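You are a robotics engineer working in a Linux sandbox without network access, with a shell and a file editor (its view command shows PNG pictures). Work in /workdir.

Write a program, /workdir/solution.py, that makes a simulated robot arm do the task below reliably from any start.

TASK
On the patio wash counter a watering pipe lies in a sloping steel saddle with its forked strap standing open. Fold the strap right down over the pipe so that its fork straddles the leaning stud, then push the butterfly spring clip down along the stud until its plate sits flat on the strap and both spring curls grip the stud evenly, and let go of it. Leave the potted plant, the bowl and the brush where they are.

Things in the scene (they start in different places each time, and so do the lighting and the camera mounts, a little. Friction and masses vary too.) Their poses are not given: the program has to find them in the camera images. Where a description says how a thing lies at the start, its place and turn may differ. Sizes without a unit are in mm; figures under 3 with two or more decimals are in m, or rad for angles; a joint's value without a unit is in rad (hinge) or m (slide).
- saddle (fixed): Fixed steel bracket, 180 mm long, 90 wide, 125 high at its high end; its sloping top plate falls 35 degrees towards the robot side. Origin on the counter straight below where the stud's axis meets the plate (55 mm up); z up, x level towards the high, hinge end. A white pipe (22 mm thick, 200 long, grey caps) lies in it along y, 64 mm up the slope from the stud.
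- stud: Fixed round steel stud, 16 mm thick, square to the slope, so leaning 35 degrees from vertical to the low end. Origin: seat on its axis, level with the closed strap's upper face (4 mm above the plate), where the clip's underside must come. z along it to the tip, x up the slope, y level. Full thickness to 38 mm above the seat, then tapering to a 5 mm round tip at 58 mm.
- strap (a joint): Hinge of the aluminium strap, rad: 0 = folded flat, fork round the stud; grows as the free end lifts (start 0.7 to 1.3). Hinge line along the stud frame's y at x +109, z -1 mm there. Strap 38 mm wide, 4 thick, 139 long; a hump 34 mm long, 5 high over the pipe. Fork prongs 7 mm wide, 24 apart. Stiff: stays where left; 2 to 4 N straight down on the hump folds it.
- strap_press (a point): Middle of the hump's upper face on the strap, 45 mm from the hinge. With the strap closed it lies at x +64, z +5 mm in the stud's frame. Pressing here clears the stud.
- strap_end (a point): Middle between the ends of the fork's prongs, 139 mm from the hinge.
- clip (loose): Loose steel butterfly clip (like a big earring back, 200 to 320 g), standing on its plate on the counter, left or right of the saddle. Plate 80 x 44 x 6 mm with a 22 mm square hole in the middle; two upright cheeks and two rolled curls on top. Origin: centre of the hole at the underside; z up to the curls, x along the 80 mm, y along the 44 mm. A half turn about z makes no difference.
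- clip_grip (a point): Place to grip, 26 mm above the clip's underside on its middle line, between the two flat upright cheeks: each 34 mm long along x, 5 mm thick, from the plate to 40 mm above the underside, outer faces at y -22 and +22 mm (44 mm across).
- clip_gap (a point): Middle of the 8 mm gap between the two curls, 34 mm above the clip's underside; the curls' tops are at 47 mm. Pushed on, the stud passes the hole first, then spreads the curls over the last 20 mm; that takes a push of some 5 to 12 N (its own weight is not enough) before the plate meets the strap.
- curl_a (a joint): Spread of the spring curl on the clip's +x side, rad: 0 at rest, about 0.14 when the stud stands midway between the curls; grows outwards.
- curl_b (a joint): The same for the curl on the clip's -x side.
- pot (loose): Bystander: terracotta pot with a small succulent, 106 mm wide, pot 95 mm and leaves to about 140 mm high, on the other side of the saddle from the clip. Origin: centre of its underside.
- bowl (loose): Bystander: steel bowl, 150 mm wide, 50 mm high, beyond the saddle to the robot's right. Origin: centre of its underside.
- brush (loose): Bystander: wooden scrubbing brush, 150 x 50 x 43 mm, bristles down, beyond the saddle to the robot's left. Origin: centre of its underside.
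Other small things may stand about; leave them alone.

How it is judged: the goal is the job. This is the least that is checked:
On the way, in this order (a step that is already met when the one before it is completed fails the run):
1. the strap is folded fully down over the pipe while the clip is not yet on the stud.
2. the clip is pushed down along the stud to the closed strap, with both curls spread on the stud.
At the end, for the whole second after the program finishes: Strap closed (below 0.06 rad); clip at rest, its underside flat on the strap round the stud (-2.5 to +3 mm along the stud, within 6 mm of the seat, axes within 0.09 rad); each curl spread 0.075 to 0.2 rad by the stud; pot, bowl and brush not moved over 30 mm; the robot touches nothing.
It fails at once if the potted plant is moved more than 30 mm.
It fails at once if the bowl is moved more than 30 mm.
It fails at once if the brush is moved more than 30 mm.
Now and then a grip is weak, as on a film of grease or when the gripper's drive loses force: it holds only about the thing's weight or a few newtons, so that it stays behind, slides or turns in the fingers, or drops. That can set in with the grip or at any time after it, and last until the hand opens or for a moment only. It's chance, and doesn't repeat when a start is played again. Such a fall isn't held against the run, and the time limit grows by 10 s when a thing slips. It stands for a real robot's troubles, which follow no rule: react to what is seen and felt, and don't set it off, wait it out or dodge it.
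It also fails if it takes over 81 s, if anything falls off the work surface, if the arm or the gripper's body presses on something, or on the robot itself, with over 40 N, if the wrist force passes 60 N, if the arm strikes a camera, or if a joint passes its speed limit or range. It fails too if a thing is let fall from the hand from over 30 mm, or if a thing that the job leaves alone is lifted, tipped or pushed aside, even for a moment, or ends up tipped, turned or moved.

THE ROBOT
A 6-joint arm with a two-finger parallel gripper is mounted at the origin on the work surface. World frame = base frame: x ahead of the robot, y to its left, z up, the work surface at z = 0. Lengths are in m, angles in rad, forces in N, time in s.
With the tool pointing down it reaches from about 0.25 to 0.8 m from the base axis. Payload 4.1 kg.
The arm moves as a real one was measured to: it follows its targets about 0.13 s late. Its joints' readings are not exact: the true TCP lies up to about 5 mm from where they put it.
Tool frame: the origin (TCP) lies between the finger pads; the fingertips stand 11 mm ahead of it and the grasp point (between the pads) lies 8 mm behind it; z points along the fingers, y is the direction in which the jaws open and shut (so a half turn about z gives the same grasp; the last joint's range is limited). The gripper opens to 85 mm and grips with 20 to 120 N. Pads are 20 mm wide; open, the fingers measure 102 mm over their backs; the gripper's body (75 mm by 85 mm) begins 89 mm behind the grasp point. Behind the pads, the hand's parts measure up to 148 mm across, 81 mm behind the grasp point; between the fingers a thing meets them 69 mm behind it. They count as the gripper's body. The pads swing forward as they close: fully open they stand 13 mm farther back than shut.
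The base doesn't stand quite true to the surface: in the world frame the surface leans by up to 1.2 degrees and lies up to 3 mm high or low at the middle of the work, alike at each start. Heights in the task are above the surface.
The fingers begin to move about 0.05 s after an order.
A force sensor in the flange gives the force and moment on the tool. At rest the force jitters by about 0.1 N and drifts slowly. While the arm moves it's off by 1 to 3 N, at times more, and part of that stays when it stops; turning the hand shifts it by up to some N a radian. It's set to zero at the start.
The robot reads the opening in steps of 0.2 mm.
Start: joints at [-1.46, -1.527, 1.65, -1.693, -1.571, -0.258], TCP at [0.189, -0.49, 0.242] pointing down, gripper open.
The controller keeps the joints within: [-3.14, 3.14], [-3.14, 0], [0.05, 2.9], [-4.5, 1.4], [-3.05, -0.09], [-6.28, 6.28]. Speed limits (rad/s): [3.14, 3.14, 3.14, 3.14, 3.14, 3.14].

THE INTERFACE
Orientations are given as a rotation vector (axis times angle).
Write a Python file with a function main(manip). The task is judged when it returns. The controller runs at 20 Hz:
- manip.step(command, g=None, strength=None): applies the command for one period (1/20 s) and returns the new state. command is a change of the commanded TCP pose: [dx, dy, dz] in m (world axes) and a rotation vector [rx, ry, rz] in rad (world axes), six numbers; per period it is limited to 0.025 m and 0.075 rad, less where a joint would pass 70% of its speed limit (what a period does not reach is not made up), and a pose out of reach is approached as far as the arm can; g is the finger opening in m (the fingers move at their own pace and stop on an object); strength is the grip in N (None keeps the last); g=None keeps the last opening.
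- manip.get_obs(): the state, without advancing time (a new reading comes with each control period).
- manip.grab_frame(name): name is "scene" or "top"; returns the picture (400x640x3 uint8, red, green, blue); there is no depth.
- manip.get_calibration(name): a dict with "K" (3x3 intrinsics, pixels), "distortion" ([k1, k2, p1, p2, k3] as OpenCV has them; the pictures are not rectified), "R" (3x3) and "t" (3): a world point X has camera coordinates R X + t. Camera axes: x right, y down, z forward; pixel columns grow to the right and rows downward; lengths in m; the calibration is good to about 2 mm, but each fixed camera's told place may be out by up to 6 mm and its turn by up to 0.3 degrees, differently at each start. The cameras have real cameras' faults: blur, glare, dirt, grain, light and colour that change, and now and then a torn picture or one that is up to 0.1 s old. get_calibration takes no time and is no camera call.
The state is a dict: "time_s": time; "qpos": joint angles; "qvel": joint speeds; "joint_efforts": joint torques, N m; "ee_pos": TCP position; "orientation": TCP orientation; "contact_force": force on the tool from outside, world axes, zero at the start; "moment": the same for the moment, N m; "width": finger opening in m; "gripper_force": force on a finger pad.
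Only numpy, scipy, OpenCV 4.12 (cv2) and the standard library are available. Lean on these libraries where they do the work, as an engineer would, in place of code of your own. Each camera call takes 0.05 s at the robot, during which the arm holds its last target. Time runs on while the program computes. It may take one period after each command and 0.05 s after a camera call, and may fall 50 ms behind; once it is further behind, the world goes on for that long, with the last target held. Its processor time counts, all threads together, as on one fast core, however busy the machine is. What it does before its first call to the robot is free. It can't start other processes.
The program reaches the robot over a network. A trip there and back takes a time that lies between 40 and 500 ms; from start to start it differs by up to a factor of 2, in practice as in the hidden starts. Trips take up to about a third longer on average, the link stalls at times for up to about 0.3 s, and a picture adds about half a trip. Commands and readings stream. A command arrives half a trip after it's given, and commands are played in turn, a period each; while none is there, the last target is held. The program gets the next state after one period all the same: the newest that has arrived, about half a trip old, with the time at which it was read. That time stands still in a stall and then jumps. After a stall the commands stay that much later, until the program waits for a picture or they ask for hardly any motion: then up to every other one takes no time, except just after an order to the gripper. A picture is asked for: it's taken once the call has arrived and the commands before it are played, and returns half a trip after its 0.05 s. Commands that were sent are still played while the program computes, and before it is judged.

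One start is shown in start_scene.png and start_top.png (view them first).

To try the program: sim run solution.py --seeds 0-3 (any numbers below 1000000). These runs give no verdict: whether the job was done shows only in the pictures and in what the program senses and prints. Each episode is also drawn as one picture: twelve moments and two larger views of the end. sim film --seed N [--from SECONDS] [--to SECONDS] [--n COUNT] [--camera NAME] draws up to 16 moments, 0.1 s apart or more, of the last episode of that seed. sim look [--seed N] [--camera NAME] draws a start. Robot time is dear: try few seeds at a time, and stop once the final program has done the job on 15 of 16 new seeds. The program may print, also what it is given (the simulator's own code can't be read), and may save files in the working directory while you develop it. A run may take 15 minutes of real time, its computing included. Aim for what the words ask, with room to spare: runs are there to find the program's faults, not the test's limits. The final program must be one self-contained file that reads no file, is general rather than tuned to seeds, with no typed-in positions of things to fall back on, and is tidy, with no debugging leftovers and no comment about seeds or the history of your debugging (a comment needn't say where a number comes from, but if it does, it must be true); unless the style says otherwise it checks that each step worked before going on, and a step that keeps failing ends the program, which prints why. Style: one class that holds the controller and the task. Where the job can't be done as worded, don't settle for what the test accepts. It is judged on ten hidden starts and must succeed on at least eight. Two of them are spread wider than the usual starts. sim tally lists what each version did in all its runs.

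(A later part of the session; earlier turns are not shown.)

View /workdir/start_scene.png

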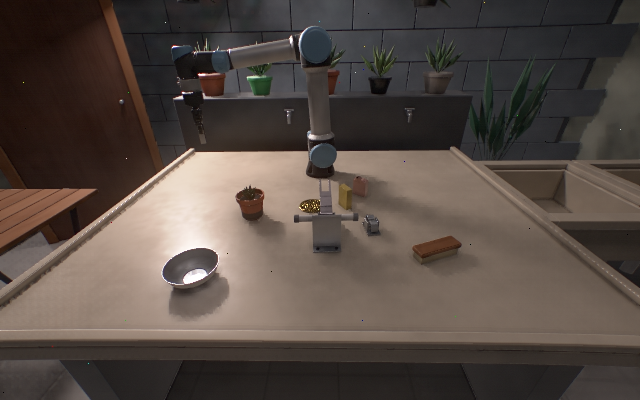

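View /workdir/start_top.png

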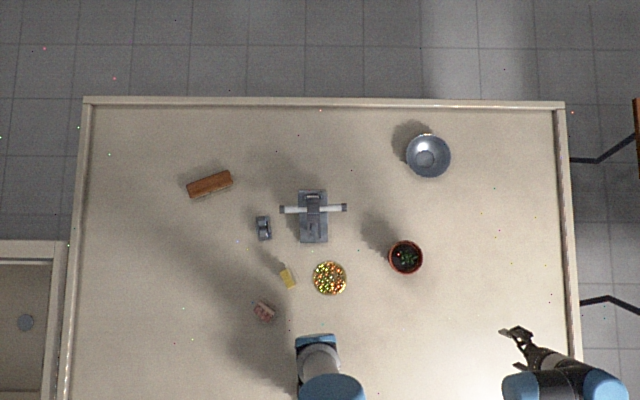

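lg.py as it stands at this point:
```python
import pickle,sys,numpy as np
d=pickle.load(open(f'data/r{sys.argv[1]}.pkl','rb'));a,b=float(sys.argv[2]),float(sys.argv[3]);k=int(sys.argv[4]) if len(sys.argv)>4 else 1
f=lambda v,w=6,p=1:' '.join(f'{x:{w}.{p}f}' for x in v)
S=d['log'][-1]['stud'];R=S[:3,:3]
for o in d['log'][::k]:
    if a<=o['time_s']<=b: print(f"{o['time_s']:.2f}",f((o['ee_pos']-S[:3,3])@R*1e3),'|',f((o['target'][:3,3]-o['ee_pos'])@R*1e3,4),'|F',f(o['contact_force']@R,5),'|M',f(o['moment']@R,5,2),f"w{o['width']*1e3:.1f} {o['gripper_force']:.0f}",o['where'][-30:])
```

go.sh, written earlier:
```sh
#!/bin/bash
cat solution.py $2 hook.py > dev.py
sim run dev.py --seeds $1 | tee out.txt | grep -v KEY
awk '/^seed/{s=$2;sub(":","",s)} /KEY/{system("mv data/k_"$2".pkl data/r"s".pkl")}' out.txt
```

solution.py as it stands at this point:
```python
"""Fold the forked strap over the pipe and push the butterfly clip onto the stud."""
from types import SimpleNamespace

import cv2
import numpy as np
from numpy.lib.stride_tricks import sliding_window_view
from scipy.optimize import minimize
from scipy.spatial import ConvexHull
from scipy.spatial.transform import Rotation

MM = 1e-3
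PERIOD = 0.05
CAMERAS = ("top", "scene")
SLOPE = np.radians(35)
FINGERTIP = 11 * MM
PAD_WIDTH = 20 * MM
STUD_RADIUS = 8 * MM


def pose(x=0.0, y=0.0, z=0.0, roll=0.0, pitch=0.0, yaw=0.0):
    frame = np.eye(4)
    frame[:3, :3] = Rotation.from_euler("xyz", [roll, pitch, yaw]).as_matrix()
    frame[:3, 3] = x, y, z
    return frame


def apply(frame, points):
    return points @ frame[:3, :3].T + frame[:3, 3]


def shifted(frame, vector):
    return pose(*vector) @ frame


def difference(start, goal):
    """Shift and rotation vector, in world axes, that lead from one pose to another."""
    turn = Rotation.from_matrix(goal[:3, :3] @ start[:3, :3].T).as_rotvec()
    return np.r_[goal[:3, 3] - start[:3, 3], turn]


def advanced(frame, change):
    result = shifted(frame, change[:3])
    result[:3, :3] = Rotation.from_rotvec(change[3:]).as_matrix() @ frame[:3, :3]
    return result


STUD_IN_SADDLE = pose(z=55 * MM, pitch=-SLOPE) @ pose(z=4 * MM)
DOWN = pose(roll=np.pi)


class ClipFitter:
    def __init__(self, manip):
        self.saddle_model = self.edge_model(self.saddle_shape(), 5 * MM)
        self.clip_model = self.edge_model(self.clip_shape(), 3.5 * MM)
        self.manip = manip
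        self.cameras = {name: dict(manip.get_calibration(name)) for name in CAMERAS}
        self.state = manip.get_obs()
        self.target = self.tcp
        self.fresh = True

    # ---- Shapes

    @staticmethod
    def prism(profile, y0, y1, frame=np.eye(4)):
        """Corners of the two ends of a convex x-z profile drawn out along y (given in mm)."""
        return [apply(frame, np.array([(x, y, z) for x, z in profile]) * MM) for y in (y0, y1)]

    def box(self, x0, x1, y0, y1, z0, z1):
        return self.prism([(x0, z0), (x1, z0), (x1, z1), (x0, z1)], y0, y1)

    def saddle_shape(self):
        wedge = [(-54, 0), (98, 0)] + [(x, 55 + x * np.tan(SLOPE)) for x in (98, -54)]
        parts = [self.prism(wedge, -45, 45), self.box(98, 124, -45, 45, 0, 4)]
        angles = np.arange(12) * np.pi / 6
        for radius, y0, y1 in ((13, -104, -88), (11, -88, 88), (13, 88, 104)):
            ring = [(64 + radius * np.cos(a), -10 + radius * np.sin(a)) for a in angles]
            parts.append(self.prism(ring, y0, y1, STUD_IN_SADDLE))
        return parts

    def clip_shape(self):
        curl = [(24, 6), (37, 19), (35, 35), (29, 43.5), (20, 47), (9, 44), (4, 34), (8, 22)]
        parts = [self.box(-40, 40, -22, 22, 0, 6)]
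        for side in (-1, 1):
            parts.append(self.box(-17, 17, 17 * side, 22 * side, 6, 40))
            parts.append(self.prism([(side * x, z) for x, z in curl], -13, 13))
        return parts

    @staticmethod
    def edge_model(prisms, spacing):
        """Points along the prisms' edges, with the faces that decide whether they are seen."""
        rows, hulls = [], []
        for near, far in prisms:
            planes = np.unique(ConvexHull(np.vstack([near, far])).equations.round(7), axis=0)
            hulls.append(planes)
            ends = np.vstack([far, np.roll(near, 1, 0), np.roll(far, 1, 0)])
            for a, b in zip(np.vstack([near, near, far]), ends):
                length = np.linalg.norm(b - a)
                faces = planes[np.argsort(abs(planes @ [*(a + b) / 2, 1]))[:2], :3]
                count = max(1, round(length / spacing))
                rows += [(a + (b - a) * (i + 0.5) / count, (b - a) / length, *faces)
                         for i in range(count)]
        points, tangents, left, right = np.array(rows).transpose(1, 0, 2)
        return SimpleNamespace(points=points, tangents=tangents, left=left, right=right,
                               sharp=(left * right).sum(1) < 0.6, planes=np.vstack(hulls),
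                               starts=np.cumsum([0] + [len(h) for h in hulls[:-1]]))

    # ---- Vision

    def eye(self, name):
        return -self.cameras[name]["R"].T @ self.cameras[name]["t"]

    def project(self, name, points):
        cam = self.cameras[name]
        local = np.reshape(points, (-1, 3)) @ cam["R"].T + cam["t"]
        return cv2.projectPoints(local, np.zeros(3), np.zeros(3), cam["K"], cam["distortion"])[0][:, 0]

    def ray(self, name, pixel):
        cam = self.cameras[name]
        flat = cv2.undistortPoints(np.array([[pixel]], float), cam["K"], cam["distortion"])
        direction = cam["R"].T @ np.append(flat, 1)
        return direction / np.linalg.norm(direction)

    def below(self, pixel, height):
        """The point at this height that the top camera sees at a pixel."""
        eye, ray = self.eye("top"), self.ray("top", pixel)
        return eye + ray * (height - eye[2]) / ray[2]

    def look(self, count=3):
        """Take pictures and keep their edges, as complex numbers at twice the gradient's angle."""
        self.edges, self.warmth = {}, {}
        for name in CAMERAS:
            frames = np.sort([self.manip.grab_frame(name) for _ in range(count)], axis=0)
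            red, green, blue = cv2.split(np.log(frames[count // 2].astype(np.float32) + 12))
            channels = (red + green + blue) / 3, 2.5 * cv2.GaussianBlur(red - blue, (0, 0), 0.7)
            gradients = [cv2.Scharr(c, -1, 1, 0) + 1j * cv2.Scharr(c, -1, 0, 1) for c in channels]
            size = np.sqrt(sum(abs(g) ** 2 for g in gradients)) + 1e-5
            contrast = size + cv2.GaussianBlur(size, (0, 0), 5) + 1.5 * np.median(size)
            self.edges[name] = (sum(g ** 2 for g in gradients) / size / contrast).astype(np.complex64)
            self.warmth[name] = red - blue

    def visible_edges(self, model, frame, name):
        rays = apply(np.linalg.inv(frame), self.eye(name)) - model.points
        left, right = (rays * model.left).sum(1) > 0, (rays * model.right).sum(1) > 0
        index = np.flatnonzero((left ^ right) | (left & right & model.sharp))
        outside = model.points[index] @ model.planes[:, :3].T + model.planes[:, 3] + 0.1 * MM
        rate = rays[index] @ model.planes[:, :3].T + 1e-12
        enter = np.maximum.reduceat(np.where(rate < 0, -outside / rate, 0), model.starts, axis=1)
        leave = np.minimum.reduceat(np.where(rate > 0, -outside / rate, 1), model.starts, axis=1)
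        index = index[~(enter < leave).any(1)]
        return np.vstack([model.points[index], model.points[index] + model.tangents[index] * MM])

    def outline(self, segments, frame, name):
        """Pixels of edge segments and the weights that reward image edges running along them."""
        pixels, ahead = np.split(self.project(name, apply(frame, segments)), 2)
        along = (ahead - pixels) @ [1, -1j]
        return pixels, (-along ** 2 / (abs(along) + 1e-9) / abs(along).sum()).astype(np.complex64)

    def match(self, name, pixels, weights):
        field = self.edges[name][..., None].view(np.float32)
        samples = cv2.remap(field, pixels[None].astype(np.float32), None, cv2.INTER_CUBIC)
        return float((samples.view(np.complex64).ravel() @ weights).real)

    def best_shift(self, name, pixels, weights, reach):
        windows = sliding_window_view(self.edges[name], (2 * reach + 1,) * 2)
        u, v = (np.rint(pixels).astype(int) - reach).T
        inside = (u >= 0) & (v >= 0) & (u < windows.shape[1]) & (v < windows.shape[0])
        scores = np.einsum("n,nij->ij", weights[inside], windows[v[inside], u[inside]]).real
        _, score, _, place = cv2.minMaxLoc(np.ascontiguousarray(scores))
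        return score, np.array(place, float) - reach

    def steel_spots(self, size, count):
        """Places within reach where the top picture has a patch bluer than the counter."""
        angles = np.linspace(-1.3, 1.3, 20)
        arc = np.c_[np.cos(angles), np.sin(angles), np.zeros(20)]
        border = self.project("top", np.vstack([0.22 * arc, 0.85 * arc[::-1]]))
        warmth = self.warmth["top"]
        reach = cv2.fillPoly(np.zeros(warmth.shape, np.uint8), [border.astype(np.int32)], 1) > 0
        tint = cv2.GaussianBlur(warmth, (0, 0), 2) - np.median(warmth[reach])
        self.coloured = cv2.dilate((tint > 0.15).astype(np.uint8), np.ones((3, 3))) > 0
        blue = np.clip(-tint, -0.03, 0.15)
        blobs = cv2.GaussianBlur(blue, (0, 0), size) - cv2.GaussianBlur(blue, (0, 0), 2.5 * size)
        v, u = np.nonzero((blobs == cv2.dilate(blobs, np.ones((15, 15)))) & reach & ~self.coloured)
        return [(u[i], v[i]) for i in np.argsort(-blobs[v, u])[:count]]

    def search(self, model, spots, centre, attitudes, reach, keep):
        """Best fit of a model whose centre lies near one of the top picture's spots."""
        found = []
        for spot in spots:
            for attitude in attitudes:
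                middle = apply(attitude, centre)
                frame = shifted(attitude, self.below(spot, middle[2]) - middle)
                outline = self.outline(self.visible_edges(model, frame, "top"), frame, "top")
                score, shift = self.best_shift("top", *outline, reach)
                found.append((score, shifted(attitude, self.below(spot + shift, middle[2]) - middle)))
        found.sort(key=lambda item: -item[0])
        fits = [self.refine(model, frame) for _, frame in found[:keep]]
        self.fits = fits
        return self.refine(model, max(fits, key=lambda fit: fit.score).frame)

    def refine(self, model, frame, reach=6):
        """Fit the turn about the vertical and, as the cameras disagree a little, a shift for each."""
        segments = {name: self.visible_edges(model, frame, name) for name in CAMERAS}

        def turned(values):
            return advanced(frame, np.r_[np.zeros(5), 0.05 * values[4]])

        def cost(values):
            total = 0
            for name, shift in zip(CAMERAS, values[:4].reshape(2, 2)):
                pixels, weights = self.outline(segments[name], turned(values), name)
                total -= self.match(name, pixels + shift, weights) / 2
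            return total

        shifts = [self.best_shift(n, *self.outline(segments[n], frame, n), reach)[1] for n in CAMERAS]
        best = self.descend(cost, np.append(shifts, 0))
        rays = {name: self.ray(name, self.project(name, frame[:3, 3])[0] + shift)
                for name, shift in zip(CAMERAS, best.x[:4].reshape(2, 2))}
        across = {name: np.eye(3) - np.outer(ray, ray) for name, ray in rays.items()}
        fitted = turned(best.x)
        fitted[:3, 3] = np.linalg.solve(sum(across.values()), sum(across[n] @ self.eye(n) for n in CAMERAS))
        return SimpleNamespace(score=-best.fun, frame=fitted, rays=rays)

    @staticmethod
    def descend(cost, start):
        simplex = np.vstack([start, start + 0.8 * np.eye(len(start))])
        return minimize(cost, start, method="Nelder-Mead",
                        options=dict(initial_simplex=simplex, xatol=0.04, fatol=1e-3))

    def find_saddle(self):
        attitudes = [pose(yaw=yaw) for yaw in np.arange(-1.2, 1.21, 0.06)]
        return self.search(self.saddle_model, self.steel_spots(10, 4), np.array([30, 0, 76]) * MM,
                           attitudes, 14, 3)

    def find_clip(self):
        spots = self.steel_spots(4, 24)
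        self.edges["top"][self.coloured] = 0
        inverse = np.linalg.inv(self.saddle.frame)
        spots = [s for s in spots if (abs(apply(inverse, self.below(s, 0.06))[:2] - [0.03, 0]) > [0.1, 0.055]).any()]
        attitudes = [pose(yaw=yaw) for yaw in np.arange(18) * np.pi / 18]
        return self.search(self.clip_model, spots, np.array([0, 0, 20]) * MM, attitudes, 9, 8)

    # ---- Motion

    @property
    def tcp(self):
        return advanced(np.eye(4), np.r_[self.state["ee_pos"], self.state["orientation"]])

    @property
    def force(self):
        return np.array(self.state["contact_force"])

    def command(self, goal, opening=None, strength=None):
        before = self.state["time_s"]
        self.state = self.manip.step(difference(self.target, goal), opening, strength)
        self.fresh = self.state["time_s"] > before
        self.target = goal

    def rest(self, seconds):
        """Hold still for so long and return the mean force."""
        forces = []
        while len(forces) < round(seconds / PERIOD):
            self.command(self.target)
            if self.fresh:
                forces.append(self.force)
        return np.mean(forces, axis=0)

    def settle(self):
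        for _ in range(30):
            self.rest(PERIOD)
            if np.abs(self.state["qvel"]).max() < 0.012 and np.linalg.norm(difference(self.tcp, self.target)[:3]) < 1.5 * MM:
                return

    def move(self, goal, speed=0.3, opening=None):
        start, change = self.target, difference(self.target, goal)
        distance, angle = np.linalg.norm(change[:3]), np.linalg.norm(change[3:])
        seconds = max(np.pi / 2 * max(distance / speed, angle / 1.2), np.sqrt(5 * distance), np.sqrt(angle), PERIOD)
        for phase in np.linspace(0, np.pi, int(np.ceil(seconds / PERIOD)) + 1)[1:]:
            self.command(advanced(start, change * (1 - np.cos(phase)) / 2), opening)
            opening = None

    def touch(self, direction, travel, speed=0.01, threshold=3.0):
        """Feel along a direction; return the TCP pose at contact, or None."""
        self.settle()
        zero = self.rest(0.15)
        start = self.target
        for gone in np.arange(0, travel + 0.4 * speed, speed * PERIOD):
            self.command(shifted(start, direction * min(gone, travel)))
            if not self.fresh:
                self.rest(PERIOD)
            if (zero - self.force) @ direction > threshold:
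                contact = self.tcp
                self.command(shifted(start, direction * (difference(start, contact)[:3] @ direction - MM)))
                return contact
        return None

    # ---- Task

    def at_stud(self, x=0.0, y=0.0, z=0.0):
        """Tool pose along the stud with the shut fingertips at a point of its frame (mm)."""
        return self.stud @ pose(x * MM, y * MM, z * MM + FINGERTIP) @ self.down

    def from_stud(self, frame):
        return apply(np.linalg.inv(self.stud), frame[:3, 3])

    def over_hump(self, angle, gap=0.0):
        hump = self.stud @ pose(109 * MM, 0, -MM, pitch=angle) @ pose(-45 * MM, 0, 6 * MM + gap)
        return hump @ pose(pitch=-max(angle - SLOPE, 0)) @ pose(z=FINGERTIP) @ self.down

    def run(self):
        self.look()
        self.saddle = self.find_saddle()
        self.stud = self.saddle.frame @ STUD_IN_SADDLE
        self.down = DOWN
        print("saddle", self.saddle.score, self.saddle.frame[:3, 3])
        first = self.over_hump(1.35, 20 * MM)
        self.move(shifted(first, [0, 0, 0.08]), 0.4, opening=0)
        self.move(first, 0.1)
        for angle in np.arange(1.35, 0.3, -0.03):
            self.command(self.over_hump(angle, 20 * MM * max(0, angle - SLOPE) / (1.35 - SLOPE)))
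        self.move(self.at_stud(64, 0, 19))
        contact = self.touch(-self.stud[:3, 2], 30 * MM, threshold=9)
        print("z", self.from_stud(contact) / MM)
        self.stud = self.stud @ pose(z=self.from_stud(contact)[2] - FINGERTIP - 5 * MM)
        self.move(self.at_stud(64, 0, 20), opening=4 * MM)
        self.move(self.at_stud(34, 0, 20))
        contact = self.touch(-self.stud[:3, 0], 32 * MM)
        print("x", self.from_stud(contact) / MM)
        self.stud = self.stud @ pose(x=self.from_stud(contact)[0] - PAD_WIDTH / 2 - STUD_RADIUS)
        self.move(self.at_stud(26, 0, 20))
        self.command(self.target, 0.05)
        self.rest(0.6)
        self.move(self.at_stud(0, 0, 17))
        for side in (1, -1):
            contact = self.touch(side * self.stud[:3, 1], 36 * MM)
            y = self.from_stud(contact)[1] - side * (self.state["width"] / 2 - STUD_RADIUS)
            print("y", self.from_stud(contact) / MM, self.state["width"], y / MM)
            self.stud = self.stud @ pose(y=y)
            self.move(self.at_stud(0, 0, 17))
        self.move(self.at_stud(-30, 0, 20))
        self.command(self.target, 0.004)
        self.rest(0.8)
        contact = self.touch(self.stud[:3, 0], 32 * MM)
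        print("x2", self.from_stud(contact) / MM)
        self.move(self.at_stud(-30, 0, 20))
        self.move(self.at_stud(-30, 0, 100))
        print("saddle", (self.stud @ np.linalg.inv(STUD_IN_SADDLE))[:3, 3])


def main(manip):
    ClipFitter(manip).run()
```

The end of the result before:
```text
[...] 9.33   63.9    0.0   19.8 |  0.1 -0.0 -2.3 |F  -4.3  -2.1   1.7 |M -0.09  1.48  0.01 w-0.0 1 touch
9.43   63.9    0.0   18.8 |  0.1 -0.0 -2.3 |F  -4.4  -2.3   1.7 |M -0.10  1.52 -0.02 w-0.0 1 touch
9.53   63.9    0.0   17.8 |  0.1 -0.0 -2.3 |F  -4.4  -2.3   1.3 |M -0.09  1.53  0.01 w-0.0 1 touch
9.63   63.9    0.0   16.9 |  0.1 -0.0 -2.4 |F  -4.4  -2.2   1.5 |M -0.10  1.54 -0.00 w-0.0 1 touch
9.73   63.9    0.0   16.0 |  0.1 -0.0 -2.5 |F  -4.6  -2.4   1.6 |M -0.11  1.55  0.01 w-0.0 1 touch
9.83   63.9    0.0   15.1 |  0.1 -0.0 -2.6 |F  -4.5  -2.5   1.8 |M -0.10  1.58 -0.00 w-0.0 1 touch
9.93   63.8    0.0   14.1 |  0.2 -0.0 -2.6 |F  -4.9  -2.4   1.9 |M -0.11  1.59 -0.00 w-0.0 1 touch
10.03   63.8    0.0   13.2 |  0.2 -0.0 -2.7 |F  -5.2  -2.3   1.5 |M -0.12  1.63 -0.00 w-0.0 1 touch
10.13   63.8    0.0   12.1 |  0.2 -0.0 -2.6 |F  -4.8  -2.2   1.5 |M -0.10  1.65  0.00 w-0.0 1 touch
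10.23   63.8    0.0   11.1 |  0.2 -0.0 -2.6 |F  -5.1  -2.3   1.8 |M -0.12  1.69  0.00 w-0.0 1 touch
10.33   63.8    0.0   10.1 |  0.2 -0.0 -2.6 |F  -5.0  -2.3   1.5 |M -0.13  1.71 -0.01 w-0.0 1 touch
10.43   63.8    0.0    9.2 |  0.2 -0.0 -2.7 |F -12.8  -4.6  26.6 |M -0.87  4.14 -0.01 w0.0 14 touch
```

```bash
cd /workdir; python3 lg.py 0 10.2 22 1; python3 lg.py 0 1 6 4; python3 -c "
import pickle,numpy as np
np.set_printoptions(precision=3,suppress=True,linewidth=200)
d=pickle.load(open('data/r0.pkl','rb'));S=d['log'][-1]['stud']
for o in d['log'][-8:]:print(o['time_s'],(o['ee_pos']-S[:3,3])@S[:3,:3]*1e3,o['contact_force']@S[:3,:3],o['joint_efforts'])"
```

View /workdir/pics/film_9_0.png

```text
10.23   63.8    0.0   11.1 |  0.2 -0.0 -2.6 |F  -5.1  -2.3   1.8 |M -0.12  1.69  0.00 w-0.0 1 touch
10.28   63.8    0.0   10.6 |  0.2 -0.0 -2.6 |F  -4.9  -2.3   1.6 |M -0.13  1.69 -0.01 w-0.0 1 touch
10.33   63.8    0.0   10.1 |  0.2 -0.0 -2.6 |F  -5.0  -2.3   1.5 |M -0.13  1.71 -0.01 w-0.0 1 touch
10.38   63.8    0.0    9.5 |  0.2 -0.0 -2.5 |F  -5.5  -2.5   2.2 |M -0.16  1.83 -0.01 w-0.0 1 touch
10.43   63.8    0.0    9.2 |  0.2 -0.0 -2.7 |F -12.8  -4.6  26.6 |M -0.87  4.14 -0.01 w0.0 14 touch
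10.48   63.8    0.1    8.9 |  0.2 -0.1  1.2 |F -18.7  -6.6  45.1 |M -1.59  6.00 -0.01 w0.0 23 touch
1.43   42.1 -582.6  177.9 |  0.1  0.6 -0.1 |F   0.1  -0.1   0.0 |M -0.00  0.00 -0.01 w85.4 0 move
1.63   42.4 -581.4  177.8 |  3.3 14.2 -1.3 |F  -0.0  -0.6   0.0 |M -0.06  0.02  0.03 w69.4 0 move
1.83   45.3 -568.7  176.5 |  8.2 35.2 -3.2 |F  -0.5  -0.8  -0.0 |M -0.08  0.04  0.05 w39.6 0 move
2.02   52.2 -539.4  173.7 | 12.8 56.0 -5.1 |F  -0.6  -0.4  -0.3 |M -0.07  0.03  0.05 w10.7 0 move
2.23   63.9 -489.8  168.9 | 15.7 69.6 -6.3 |F  -1.0  -0.5   0.8 |M -0.05  0.05  0.04 w0.0 0 move
2.43   78.4 -428.3  163.0 | 17.9 80.2 -7.2 |F  -1.3  -0.6  -0.0 |M -0.03  0.05  0.04 w0.0 0 move
2.63   95.0 -357.6  156.3 | 18.8 85.4 -7.6 |F  -1.3  -1.1   0.8 |M -0.04  0.07  0.03 w0.0 0 move
2.83  112.4 -282.4  149.1 | 18.7 84.8 -7.4 |F  -1.8  -0.3   1.0 |M -0.02  0.05  0.02 w0.0 0 move
3.03  129.6 -207.9  142.2 | 17.2 78.4 -6.9 |F  -0.8  -1.5   1.8 |M  0.01  0.07  0.01 w0.0 0 move
3.23  145.4 -138.9  135.9 | 14.6 66.7 -5.9 |F  -2.0  -1.6   0.7 |M  0.01  0.08  0.01 w0.0 0 move
3.43  158.7  -80.3  130.5 | 11.1 50.2 -4.5 |F  -2.3  -1.5   2.2 |M  0.02  0.08  0.00 w0.0 0 move
3.63  168.7  -36.0  126.4 |  6.8 30.4 -2.8 |F  -3.4  -2.0   1.0 |M  0.02  0.08 -0.00 w0.0 0 move
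3.83  174.7   -9.1  123.9 |  1.9  9.1 -1.0 |F  -2.2  -1.9   1.7 |M  0.02  0.09  0.02 w0.0 0 move
4.03  176.3   -0.6  122.8 | -3.7  0.6 -5.5 |F  -2.8  -2.0   2.4 |M -0.02  0.11  0.05 w0.0 0 move
4.23  173.2   -0.0  118.0 | -8.7  0.0 -12.4 |F  -2.1  -2.4   2.1 |M -0.03  0.11  0.06 w0.0 0 move
4.44  165.2    0.0  106.5 | -11.4 -0.0 -16.1 |F  -2.3  -2.2   1.9 |M -0.03  0.09  0.06 w0.0 0 move
4.63  155.2    0.0   92.3 | -12.1 -0.0 -17.2 |F  -2.5  -1.9   1.9 |M -0.04  0.12  0.06 w0.0 0 move
4.83  144.6   -0.0   77.1 | -9.7  0.0 -13.7 |F  -2.7  -2.2   1.7 |M -0.02  0.12  0.05 w0.0 0 move
5.03  136.0   -0.0   65.0 | -5.0  0.0 -7.1 |F  -2.6  -2.2   1.6 |M -0.04  0.11  0.06 w0.0 0 move
5.24  131.4   -0.0   58.6 | -5.2  0.0 -0.5 |F  -2.6  -2.4   1.9 |M -0.04  0.11  0.05 w0.0 0 
5.43  127.1   -0.0   57.9 | -9.9  0.0 -0.2 |F  -2.4  -2.3   1.8 |M -0.04  0.09  0.06 w0.0 0 
5.63  118.4    0.0   57.7 | -10.0 -0.0 -1.8 |F  -2.8  -2.1   2.1 |M -0.05  0.11  0.05 w0.0 0 
5.83  109.6    0.0   56.2 | -9.5 -0.0 -3.3 |F  -2.5  -2.1   1.6 |M -0.04  0.11  0.05 w0.0 0 
10.1333 [63.803  0.022 12.06 ] [-4.804 -2.171  1.511] [ -0.433 -15.238 -18.44   -3.424  -0.249   0.   ]
10.1917 [63.792  0.025 11.474] [-4.794 -1.927  1.868] [ -0.448 -15.367 -18.415  -3.437  -0.27   -0.107]
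10.2333 [63.792  0.026 11.058] [-5.07  -2.334  1.776] [ -0.495 -15.413 -18.49   -3.422  -0.242   0.047]
10.2833 [63.784  0.022 10.557] [-4.914 -2.292  1.579] [ -0.418 -15.628 -18.381  -3.389  -0.164   0.042]
10.3333 [63.777  0.024 10.054] [-4.995 -2.293  1.508] [ -0.429 -15.647 -18.49   -3.392  -0.301  -0.043]
10.3833 [63.764  0.019  9.548] [-5.546 -2.472  2.202] [ -0.551 -15.684 -18.545  -3.545  -0.282   0.063]
10.4333 [63.795  0.035  9.166] [-12.773  -4.648  26.575] [ -3.286  -9.183 -19.709  -3.509   0.061  -0.032]
10.4833 [63.837  0.089  8.947] [-18.66   -6.602  45.144] [ -5.577  -3.622 -21.341  -3.571   0.596  -0.014]
```

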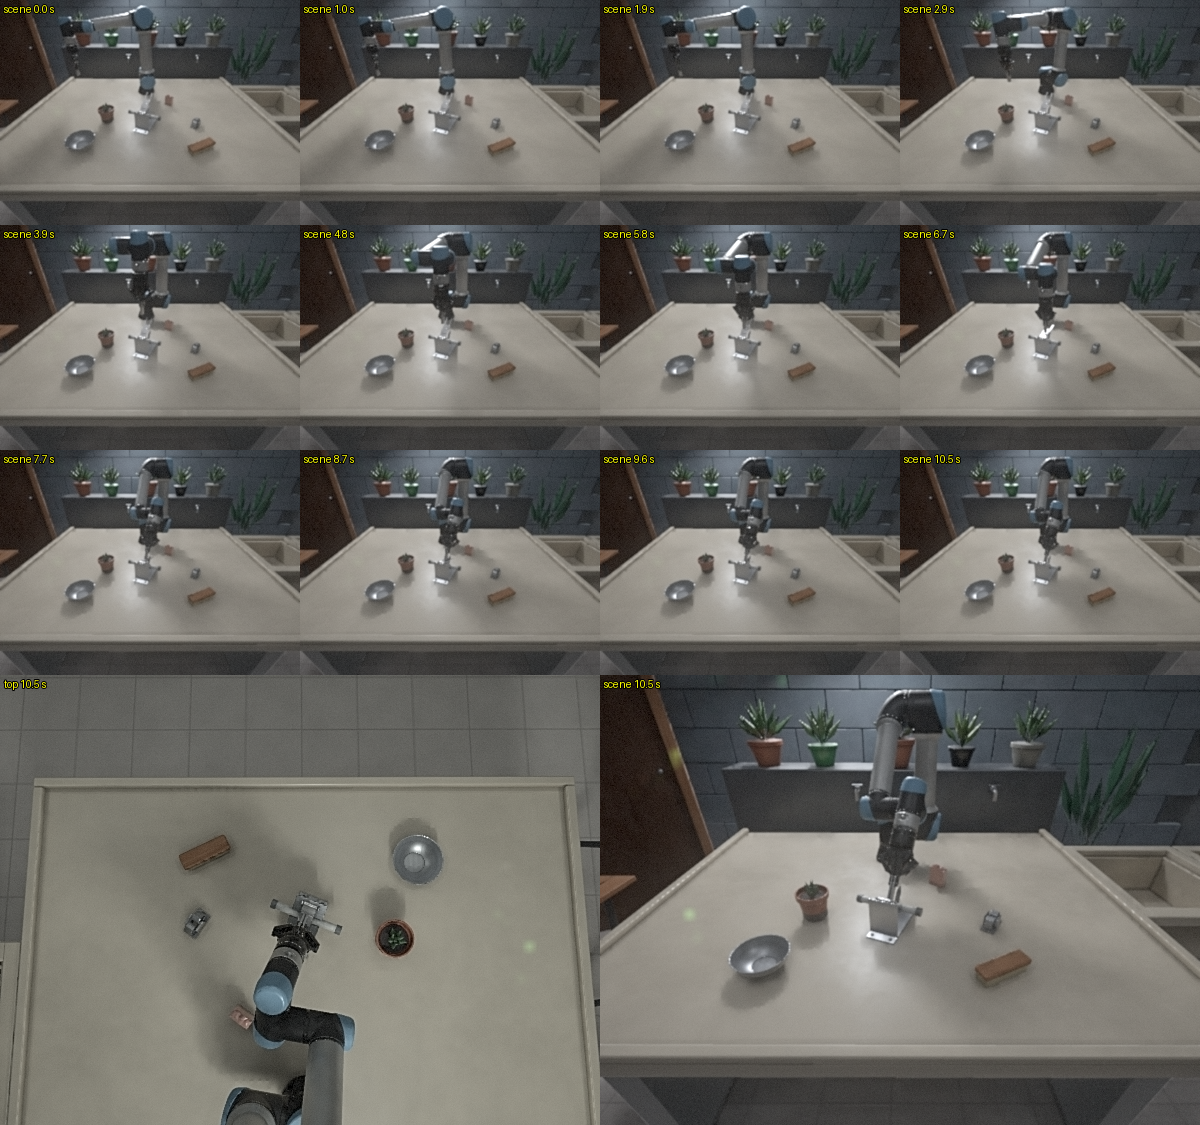

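```bash
cd /workdir; python3 - <<'E'
s=open('solution.py').read()
a=s.index('    def touch(');b=s.index('    # ---- Task')
s=s[:a]+'''    def lead(self, direction):
        return difference(self.tcp, self.target)[:3] @ direction

    def pace(self, speed, lead):
        """Length of the next step: shorter when the readings trail the commands by too much."""
        if not self.fresh:
            return 0.0
        return speed * PERIOD * (1.0 if lead < speed * LAG else 0.15)

    def touch(self, direction, travel, speed=CREEP, threshold=3.5):
        """Feel along a direction; return the TCP pose at contact, or None."""
        self.settle()
        zero = self.rest(0.15)
        start, slack = self.target, self.lead(direction)
        while difference(start, self.tcp)[:3] @ direction < travel:
            self.command(shifted(self.target, direction * self.pace(speed, self.lead(direction) - slack)))
            if (zero - self.force) @ direction > threshold:
                contact = self.tcp
                self.command(shifted(self.target, -direction * (self.lead(direction) + 2 * MM)))
                return contact
        return None

    def jaws(self, opening, strength=None):
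        self.command(self.target, opening, strength)
        self.rest(0.25)
        widths = []
        while len(widths) < 3 or (np.ptp(widths[-3:]) > 0.3 * MM and len(widths) < 30):
            self.rest(PERIOD)
            widths.append(self.state["width"])
        return widths[-1]

    @staticmethod
    def fingertip(opening):
        """How far the fingertips stand ahead of the TCP; the pads swing back on links as they open."""
        return FINGERTIP - 57.2 * MM + np.sqrt((57.5 * MM) ** 2 - (opening / 2 - 5.7 * MM) ** 2)

'''+s[b:]
s=s.replace('STUD_RADIUS = 8 * MM\n','STUD_RADIUS = 8 * MM\nCREEP = 3 * MM\nLAG = 0.28\n')
a=s.index('        self.move(self.at_stud(64, 0, 19))');b=s.index('def main')
s=s[:a]+'''        self.move(self.at_stud(64, 0, 16))
        contact = self.touch(-self.stud[:3, 2], 30 * MM, threshold=8)
        print("z", self.from_stud(contact)[2] / MM - 16)
        self.stud = self.stud @ pose(z=self.from_stud(contact)[2] - FINGERTIP - 5 * MM)
        self.move(self.at_stud(60, 0, 20), opening=4 * MM)
        self.move(self.at_stud(31, 0, 20))
        contact = self.touch(-self.stud[:3, 0], 28 * MM)
        print("x", self.from_stud(contact)[0] / MM - 18)
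        self.stud = self.stud @ pose(x=self.from_stud(contact)[0] - PAD_WIDTH / 2 - STUD_RADIUS)
        self.move(self.at_stud(24, 0, 20))
        self.jaws(0.04, 20)
        self.move(self.at_stud(0, 0, 17))
        for side in (1, -1):
            contact = self.touch(side * self.stud[:3, 1], 26 * MM)
            y = self.from_stud(contact)[1] - side * (self.state["width"] / 2 - STUD_RADIUS)
            print("y", self.state["width"], y / MM)
            self.stud = self.stud @ pose(y=y)
            self.move(self.at_stud(0, -8, 17))
        self.move(self.at_stud(-23, 0, 20))
        self.jaws(0.004)
        contact = self.touch(self.stud[:3, 0], 32 * MM)
        print("x2", self.from_stud(contact)[0] / MM + 18)
        self.stud = self.stud @ pose(x=(self.from_stud(contact)[0] + 18 * MM) / 2)
        self.move(self.at_stud(-30, 0, 20))
        self.move(self.at_stud(-30, 0, 100))
        origin = (self.stud @ np.linalg.inv(STUD_IN_SADDLE))[:3, 3]
        print("saddle", origin)
        for name in CAMERAS:
            ray, offset = self.saddle.rays[name], origin - self.eye(name)
            miss = offset - ray * (offset @ ray)
            print(name, miss / MM)
            self.cameras[name]["t"] = self.cameras[name]["t"] - self.cameras[name]["R"] @ miss
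        clip = self.find_clip()
        print("clip", clip.score, clip.frame[:3, 3])
        upright = self.saddle.frame.copy()
        if clip.frame[:3, 0] @ upright[:3, 0] < 0:
            clip.frame = clip.frame @ pose(yaw=np.pi)
        self.move(upright @ pose(-0.05, 0, 0.18) @ DOWN)
        self.move(clip.frame @ pose(z=0.16) @ DOWN, opening=0.07)
        self.move(clip.frame @ pose(z=9 * MM + self.fingertip(0.07)) @ DOWN)
        contact = self.touch(np.array([0, 0, -1.0]), 20 * MM)
        clip.frame[2, 3] = contact[2, 3] - self.fingertip(self.state["width"])
        print("counter", clip.frame[2, 3], self.state["time_s"])
        hold = pose(z=6 * MM + self.fingertip(0.044)) @ DOWN
        self.move(clip.frame @ hold)
        zero = self.rest(0.2)
        print("grip", self.jaws(0.03, 50))
        self.move(clip.frame @ pose(z=0.015) @ hold)
        self.settle()
        print("weight", self.rest(0.2) - zero)
        self.move(clip.frame @ pose(z=0.13) @ hold)
        self.move(self.stud @ pose(z=0.08) @ hold)
        self.settle()
        self.look()
        self.move(self.stud @ pose(z=0.061) @ hold)
        self.settle()
        zero = self.rest(0.2)
        axes = self.stud[:3, :3]
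        slack = self.lead(-axes[:, 2])
        while True:
            height = self.from_stud(self.tcp @ np.linalg.inv(hold))[2]
            load = (self.force - zero) @ axes
            if load[2] > 20 or height < -3 * MM or np.hypot(*load[:2]) > 20:
                break
            speed = 8 * MM if 5 * MM < height < 54 * MM else 2 * MM
            side = np.clip(0.2 * MM * (load[:2] - np.clip(load[:2], -1, 1)), -3 * MM, 3 * MM) * PERIOD
            self.command(shifted(self.target, axes @ [*side * self.fresh, -self.pace(speed, self.lead(-axes[:, 2]) - slack)]))
        print("seat", self.from_stud(self.tcp @ np.linalg.inv(hold)) / MM, load, self.state["time_s"])
        self.command(shifted(self.target, axes[:, 2] * (self.lead(-axes[:, 2]) - slack + 0.1 * MM)))
        self.jaws(0.07)
        self.move(self.stud @ pose(z=0.08) @ hold)
        self.move(pose(0.3, -0.25, 0.25) @ DOWN)
        self.look()


'''+s[b:]
open('solution.py','w').write(s)
E
./go.sh 2; python3 - <<'E'
import pickle,subprocess
L=pickle.load(open('/workdir/data/r2.pkl','rb'))['log']
for a,b in zip(L,L[1:]):
    if a['where']=='touch' and b['where']!='touch':
        print(subprocess.getoutput(f"python3 lg.py 2 {a['time_s']-.21} {a['time_s']+.31}"));print()
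E
```

```text
seed 2: ran (64.53 s, 0.87 s of it while the program computed)
  peaks (forces smoothed over 0.04 s; joint_speed as a share of its limit): {'wrist_N': 20.63, 'joint_speed': 0.61}
  printed:
    saddle 0.4550306499004364 [0.5751 0.0579 0.0026]
    z 3.1864973469416924
    x -4.4707961970269885
    y 0.039975 -3.970896188095749
    y 0.039975 -0.5393023174009165
    x2 0.6370058999008279
    saddle [0.5687 0.0553 0.0029]
    top [-6.2681 -1.5081 -0.6625]
    scene [-2.5497 -3.815   3.2   ]
    clip 0.3145301192998886 [ 0.4529 -0.2175  0.0049]
    counter 0.007276299560947783 38.275
    grip 0.041925
    weight [-0.2543  0.1272 -2.9516]
    seat [0.4222 0.1338 1.0741] [-2.5671 -1.1078 20.3404] 58.6583
seed 2 drawn, picture: /workdir/pics/film_10_2.png
1 run
11.12   67.9    4.5   16.4 |  0.2 -0.0 -0.7 |F  -1.9   0.5   2.7 |M -0.08  1.54 -0.03 w-0.0 1 touch
11.18   67.9    4.5   16.2 |  0.2 -0.0 -0.7 |F  -2.1   0.5   2.8 |M -0.09  1.58 -0.05 w-0.0 1 touch
11.22   67.9    4.5   16.1 |  0.2 -0.0 -0.7 |F  -2.5   0.6   3.8 |M -0.13  1.66 -0.03 w0.0 1 touch
11.28   67.9    4.5   16.0 |  0.2 -0.0 -0.7 |F  -4.5  -0.3  10.4 |M -0.39  2.32 -0.06 w0.0 5 touch
11.32   67.9    4.5   15.9 |  0.2 -0.0  2.1 |F  -6.1  -1.2  14.5 |M -0.62  2.80 -0.03 w0.0 7 touch
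11.38   68.0    4.6   15.9 | -0.1 -0.0  3.0 |F  -7.5  -1.8  18.4 |M -0.82  3.25 -0.06 w0.0 9 move
11.42   68.0    4.6   15.8 | -0.8 -0.1  5.4 |F  -8.5  -2.0  21.7 |M -0.97  3.62 -0.04 w0.0 10 move
11.47   67.9    4.6   16.2 | -1.7 -0.1  8.3 |F  -1.1   0.4   0.6 |M -0.00  1.12 -0.01 w0.0 0 move
11.53   68.0    4.6   17.1 | -2.9 -0.1 10.6 |F  -0.1   0.7   0.3 |M -0.01  0.94 -0.03 w3.5 0 move
11.57   67.9    4.5   18.1 | -3.5 -0.0 12.0 |F  -0.3   0.6   0.2 |M -0.02  0.94 -0.03 w3.9 0 move
11.62   67.4    4.5   19.9 | -3.2  0.0 11.1 |F  -0.3   1.1  -0.1 |M -0.01  0.95 -0.03 w4.1 0 move

18.73   17.8    4.5   31.0 | -0.8  0.0 -0.0 |F   1.5   1.2  -0.4 |M  0.06  0.54 -0.03 w4.1 1 touch
18.77   17.8    4.5   31.1 | -0.9  0.0 -0.1 |F   2.3   1.5  -1.7 |M  0.10  0.23 -0.02 w4.1 1 touch
18.82   17.7    4.5   31.1 | -0.9  0.0 -0.1 |F   3.4   1.6  -3.0 |M  0.18 -0.10 -0.01 w4.1 2 touch
18.88   17.7    4.5   31.1 | -0.9  0.0 -0.1 |F   4.4   1.8  -4.2 |M  0.24 -0.42  0.00 w4.1 2 touch
18.93   17.7    4.5   31.1 |  2.0  0.0 -0.1 |F   5.4   2.0  -5.6 |M  0.32 -0.74  0.01 w4.1 3 touch
18.97   17.6    4.5   31.1 |  3.1  0.0 -0.1 |F   6.2   2.4  -6.4 |M  0.38 -0.95 -0.01 w4.1 3 move
18.97   17.6    4.5   31.1 |  5.1  0.0 -0.1 |F   6.2   2.4  -6.4 |M  0.38 -0.95 -0.01 w4.1 3 move
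18.97   17.6    4.5   31.1 |  6.1  0.0 -0.1 |F   6.2   2.4  -6.4 |M  0.38 -0.95 -0.01 w4.1 3 move
18.97   17.6    4.5   31.1 |  6.1  0.0 -0.1 |F   6.2   2.4  -6.4 |M  0.38 -0.95 -0.01 w4.1 3 jaws
19.18   19.5    4.5   31.0 |  4.2  0.0  0.0 |F  -0.4   1.2   0.9 |M -0.02  0.94 -0.04 w4.1 0 jaws/rest
19.23   20.1    4.5   31.0 |  3.6  0.0 -0.0 |F  -0.2   1.0   0.9 |M -0.03  0.95 -0.03 w4.1 0 jaws/rest

23.57   -0.3   12.4   28.0 | -0.0  0.9  0.0 |F  -0.2  -1.3   1.3 |M -0.46  1.01 -0.04 w40.0 1 touch
23.62   -0.3   12.4   28.0 |  0.0  0.8  0.0 |F  -0.6  -1.9   1.8 |M -0.76  1.04 -0.02 w40.0 1 touch
23.68   -0.3   12.5   28.0 | -0.0  0.9  0.0 |F  -0.6  -2.6   2.5 |M -1.02  1.09 -0.03 w40.0 2 touch
23.72   -0.3   12.5   28.0 |  0.0  0.9  0.0 |F  -0.9  -3.6   3.1 |M -1.26  1.14 -0.04 w40.0 2 touch
23.77   -0.3   12.6   28.0 | -0.0 -2.1  0.0 |F  -0.9  -4.3   3.5 |M -1.52  1.21 -0.05 w40.0 2 touch
23.82   -0.3   12.6   28.0 | -0.0 -3.3  0.0 |F  -1.1  -5.0   3.9 |M -1.68  1.23 -0.05 w40.0 3 move
23.87   -0.3   12.6   28.0 | -0.0 -6.6  0.0 |F  -1.2  -5.6   4.4 |M -1.87  1.29 -0.05 w40.0 3 move
23.93   -0.3   12.4   27.9 | -0.0 -10.8  0.1 |F  -0.8  -1.7   1.8 |M -0.67  1.08 -0.04 w40.0 1 move
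23.98   -0.3   11.6   28.0 | -0.0 -14.6  0.0 |F  -0.4   0.7   0.9 |M  0.03  0.96 -0.02 w40.0 0 move
24.02   -0.4   10.1   28.0 |  0.1 -16.4  0.0 |F  -0.7   1.2   0.9 |M  0.03  0.98 -0.04 w40.0 0 move
24.07   -0.3    7.7   28.0 |  0.0 -15.2 -0.0 |F  -0.1   1.3   0.6 |M  0.05  0.97 -0.02 w40.0 0 move

26.42   -0.3  -11.8   28.0 |  0.0 -0.8 -0.0 |F  -0.2   2.2   0.5 |M  0.32  0.94 -0.03 w40.0 1 touch
26.48   -0.3  -11.9   28.0 | -0.0 -0.9 -0.0 |F   0.0   3.0  -0.2 |M  0.60  0.89 -0.05 w40.0 1 touch
26.52   -0.3  -11.9   28.0 |  0.0 -0.8 -0.0 |F   0.1   3.9  -0.6 |M  0.86  0.85 -0.05 w40.0 2 touch
26.57   -0.3  -12.0   28.0 |  0.0 -0.9 -0.0 |F   0.3   4.9  -1.2 |M  1.13  0.80 -0.04 w40.0 2 touch
26.62   -0.3  -12.0   28.0 |  0.0  2.1 -0.0 |F   0.5   5.7  -1.6 |M  1.36  0.75 -0.06 w40.0 2 touch
26.68   -0.3  -12.1   28.1 |  0.0  3.1 -0.1 |F   0.6   6.3  -2.1 |M  1.57  0.70 -0.04 w40.0 3 move
26.73   -0.3  -12.1   28.1 |  0.0  4.1 -0.1 |F   0.5   6.4  -2.4 |M  1.70  0.65 -0.05 w40.0 3 move
26.77   -0.4  -11.8   28.0 | -0.8  4.1  0.1 |F   0.1   1.9  -0.2 |M  0.32  0.88 -0.04 w40.0 1 move
26.82   -0.4  -11.2   28.0 | -3.3  4.3  0.4 |F  -0.3   0.4   1.0 |M -0.03  0.97 -0.04 w40.0 0 move
26.88   -0.3   -9.9   28.0 | -7.1  4.3  0.9 |F  -0.3   0.5   0.7 |M -0.01  0.95 -0.02 w40.0 0 move
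26.93   -0.5   -8.9   28.1 | -11.4  4.9  1.4 |F  -0.2   0.6   0.8 |M  0.01  0.90 -0.02 w40.0 0 move

30.02  -17.8   -0.0   31.0 |  0.8  0.0  0.0 |F  -1.6   0.2   1.4 |M -0.02  1.24 -0.03 w4.1 0 touch
30.07  -17.8   -0.0   31.0 |  0.9  0.0  0.0 |F  -2.4   0.2   2.6 |M -0.07  1.53 -0.04 w4.1 1 touch
30.12  -17.7    0.0   31.0 |  0.9 -0.0  0.0 |F  -3.3   0.2   3.5 |M -0.12  1.75 -0.04 w4.1 1 touch
30.18  -17.7    0.0   30.9 |  0.9 -0.0  0.1 |F  -4.5   0.2   5.0 |M -0.17  2.11 -0.05 w4.1 2 touch
30.23  -17.6    0.0   30.9 | -2.0 -0.0  0.1 |F  -5.5   0.1   6.4 |M -0.24  2.41 -0.03 w4.1 2 touch
30.27  -17.6    0.0   30.9 | -3.1 -0.0  0.1 |F  -6.3  -0.5   7.5 |M -0.30  2.66 -0.04 w4.1 3 move
30.32  -17.6    0.0   30.9 | -5.6 -0.0  0.1 |F  -6.4  -0.4   7.6 |M -0.32  2.76 -0.04 w4.1 3 move
30.37  -17.8    0.1   30.9 | -8.7 -0.1  0.1 |F  -3.2  -0.0   3.7 |M -0.21  1.76 -0.04 w4.1 1 move
30.43  -18.6    0.0   31.0 | -10.5 -0.0 -0.0 |F  -0.2   0.7   0.9 |M -0.01  0.95 -0.03 w4.1 0 move
30.48  -19.8    0.0   31.0 | -10.2 -0.0 -0.0 |F  -0.0   0.3   0.9 |M -0.01  0.93 -0.02 w4.1 0 move
30.52  -21.7    0.0   31.0 | -8.3 -0.0  1.1 |F  -0.4   0.7   0.7 |M -0.02  0.93 -0.03 w4.1 0 move

38.08  -45.7 -295.5  -29.4 | -0.4  0.0 -0.7 |F  -0.3   1.3   0.8 |M -0.00 -0.01  0.01 w70.0 0 touch
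38.12  -45.8 -295.5  -29.5 | -0.5  0.0 -0.7 |F  -0.4   1.1   0.8 |M -0.02 -0.02 -0.01 w70.0 0 touch
38.17  -45.8 -295.5  -29.6 | -0.5  0.0 -0.6 |F  -0.1   1.3   2.5 |M -0.01  0.12 -0.01 w70.0 1 touch
38.23  -45.8 -295.5  -29.7 | -0.6  0.1 -0.7 |F   0.7   1.8   5.6 |M -0.01  0.43 -0.04 w70.0 2 touch
38.27  -45.8 -295.6  -29.8 |  1.1  0.1  1.7 |F   1.0   2.2   8.1 |M  0.00  0.71 -0.08 w70.0 3 touch
38.33  -45.8 -295.6  -29.8 |  1.6  0.1  2.5 |F   1.7   2.5  10.5 |M -0.00  1.01 -0.12 w70.0 5 move
38.38  -45.8 -295.6  -29.9 |  3.0  0.2  4.6 |F   2.0   2.8  13.4 |M  0.01  1.29 -0.16 w70.0 6 move
38.42  -45.8 -295.6  -29.8 |  4.7  0.1  6.9 |F   0.6   2.7   9.2 |M  0.12  1.04 -0.21 w70.0 4 move
38.48  -45.5 -295.5  -29.1 |  5.8 -0.0  8.2 |F  -0.9   1.2   0.3 |M -0.00 -0.02 -0.00 w70.0 0 move
38.52  -44.8 -295.5  -28.1 |  5.7 -0.0  8.0 |F  -0.9   1.4   0.2 |M -0.00 -0.02 -0.00 w70.0 0 move
38.57  -44.1 -295.5  -26.9 |  4.9 -0.0  6.8 |F  -1.1   1.3   0.0 |M  0.01 -0.00  0.01 w70.0 0 rest
```

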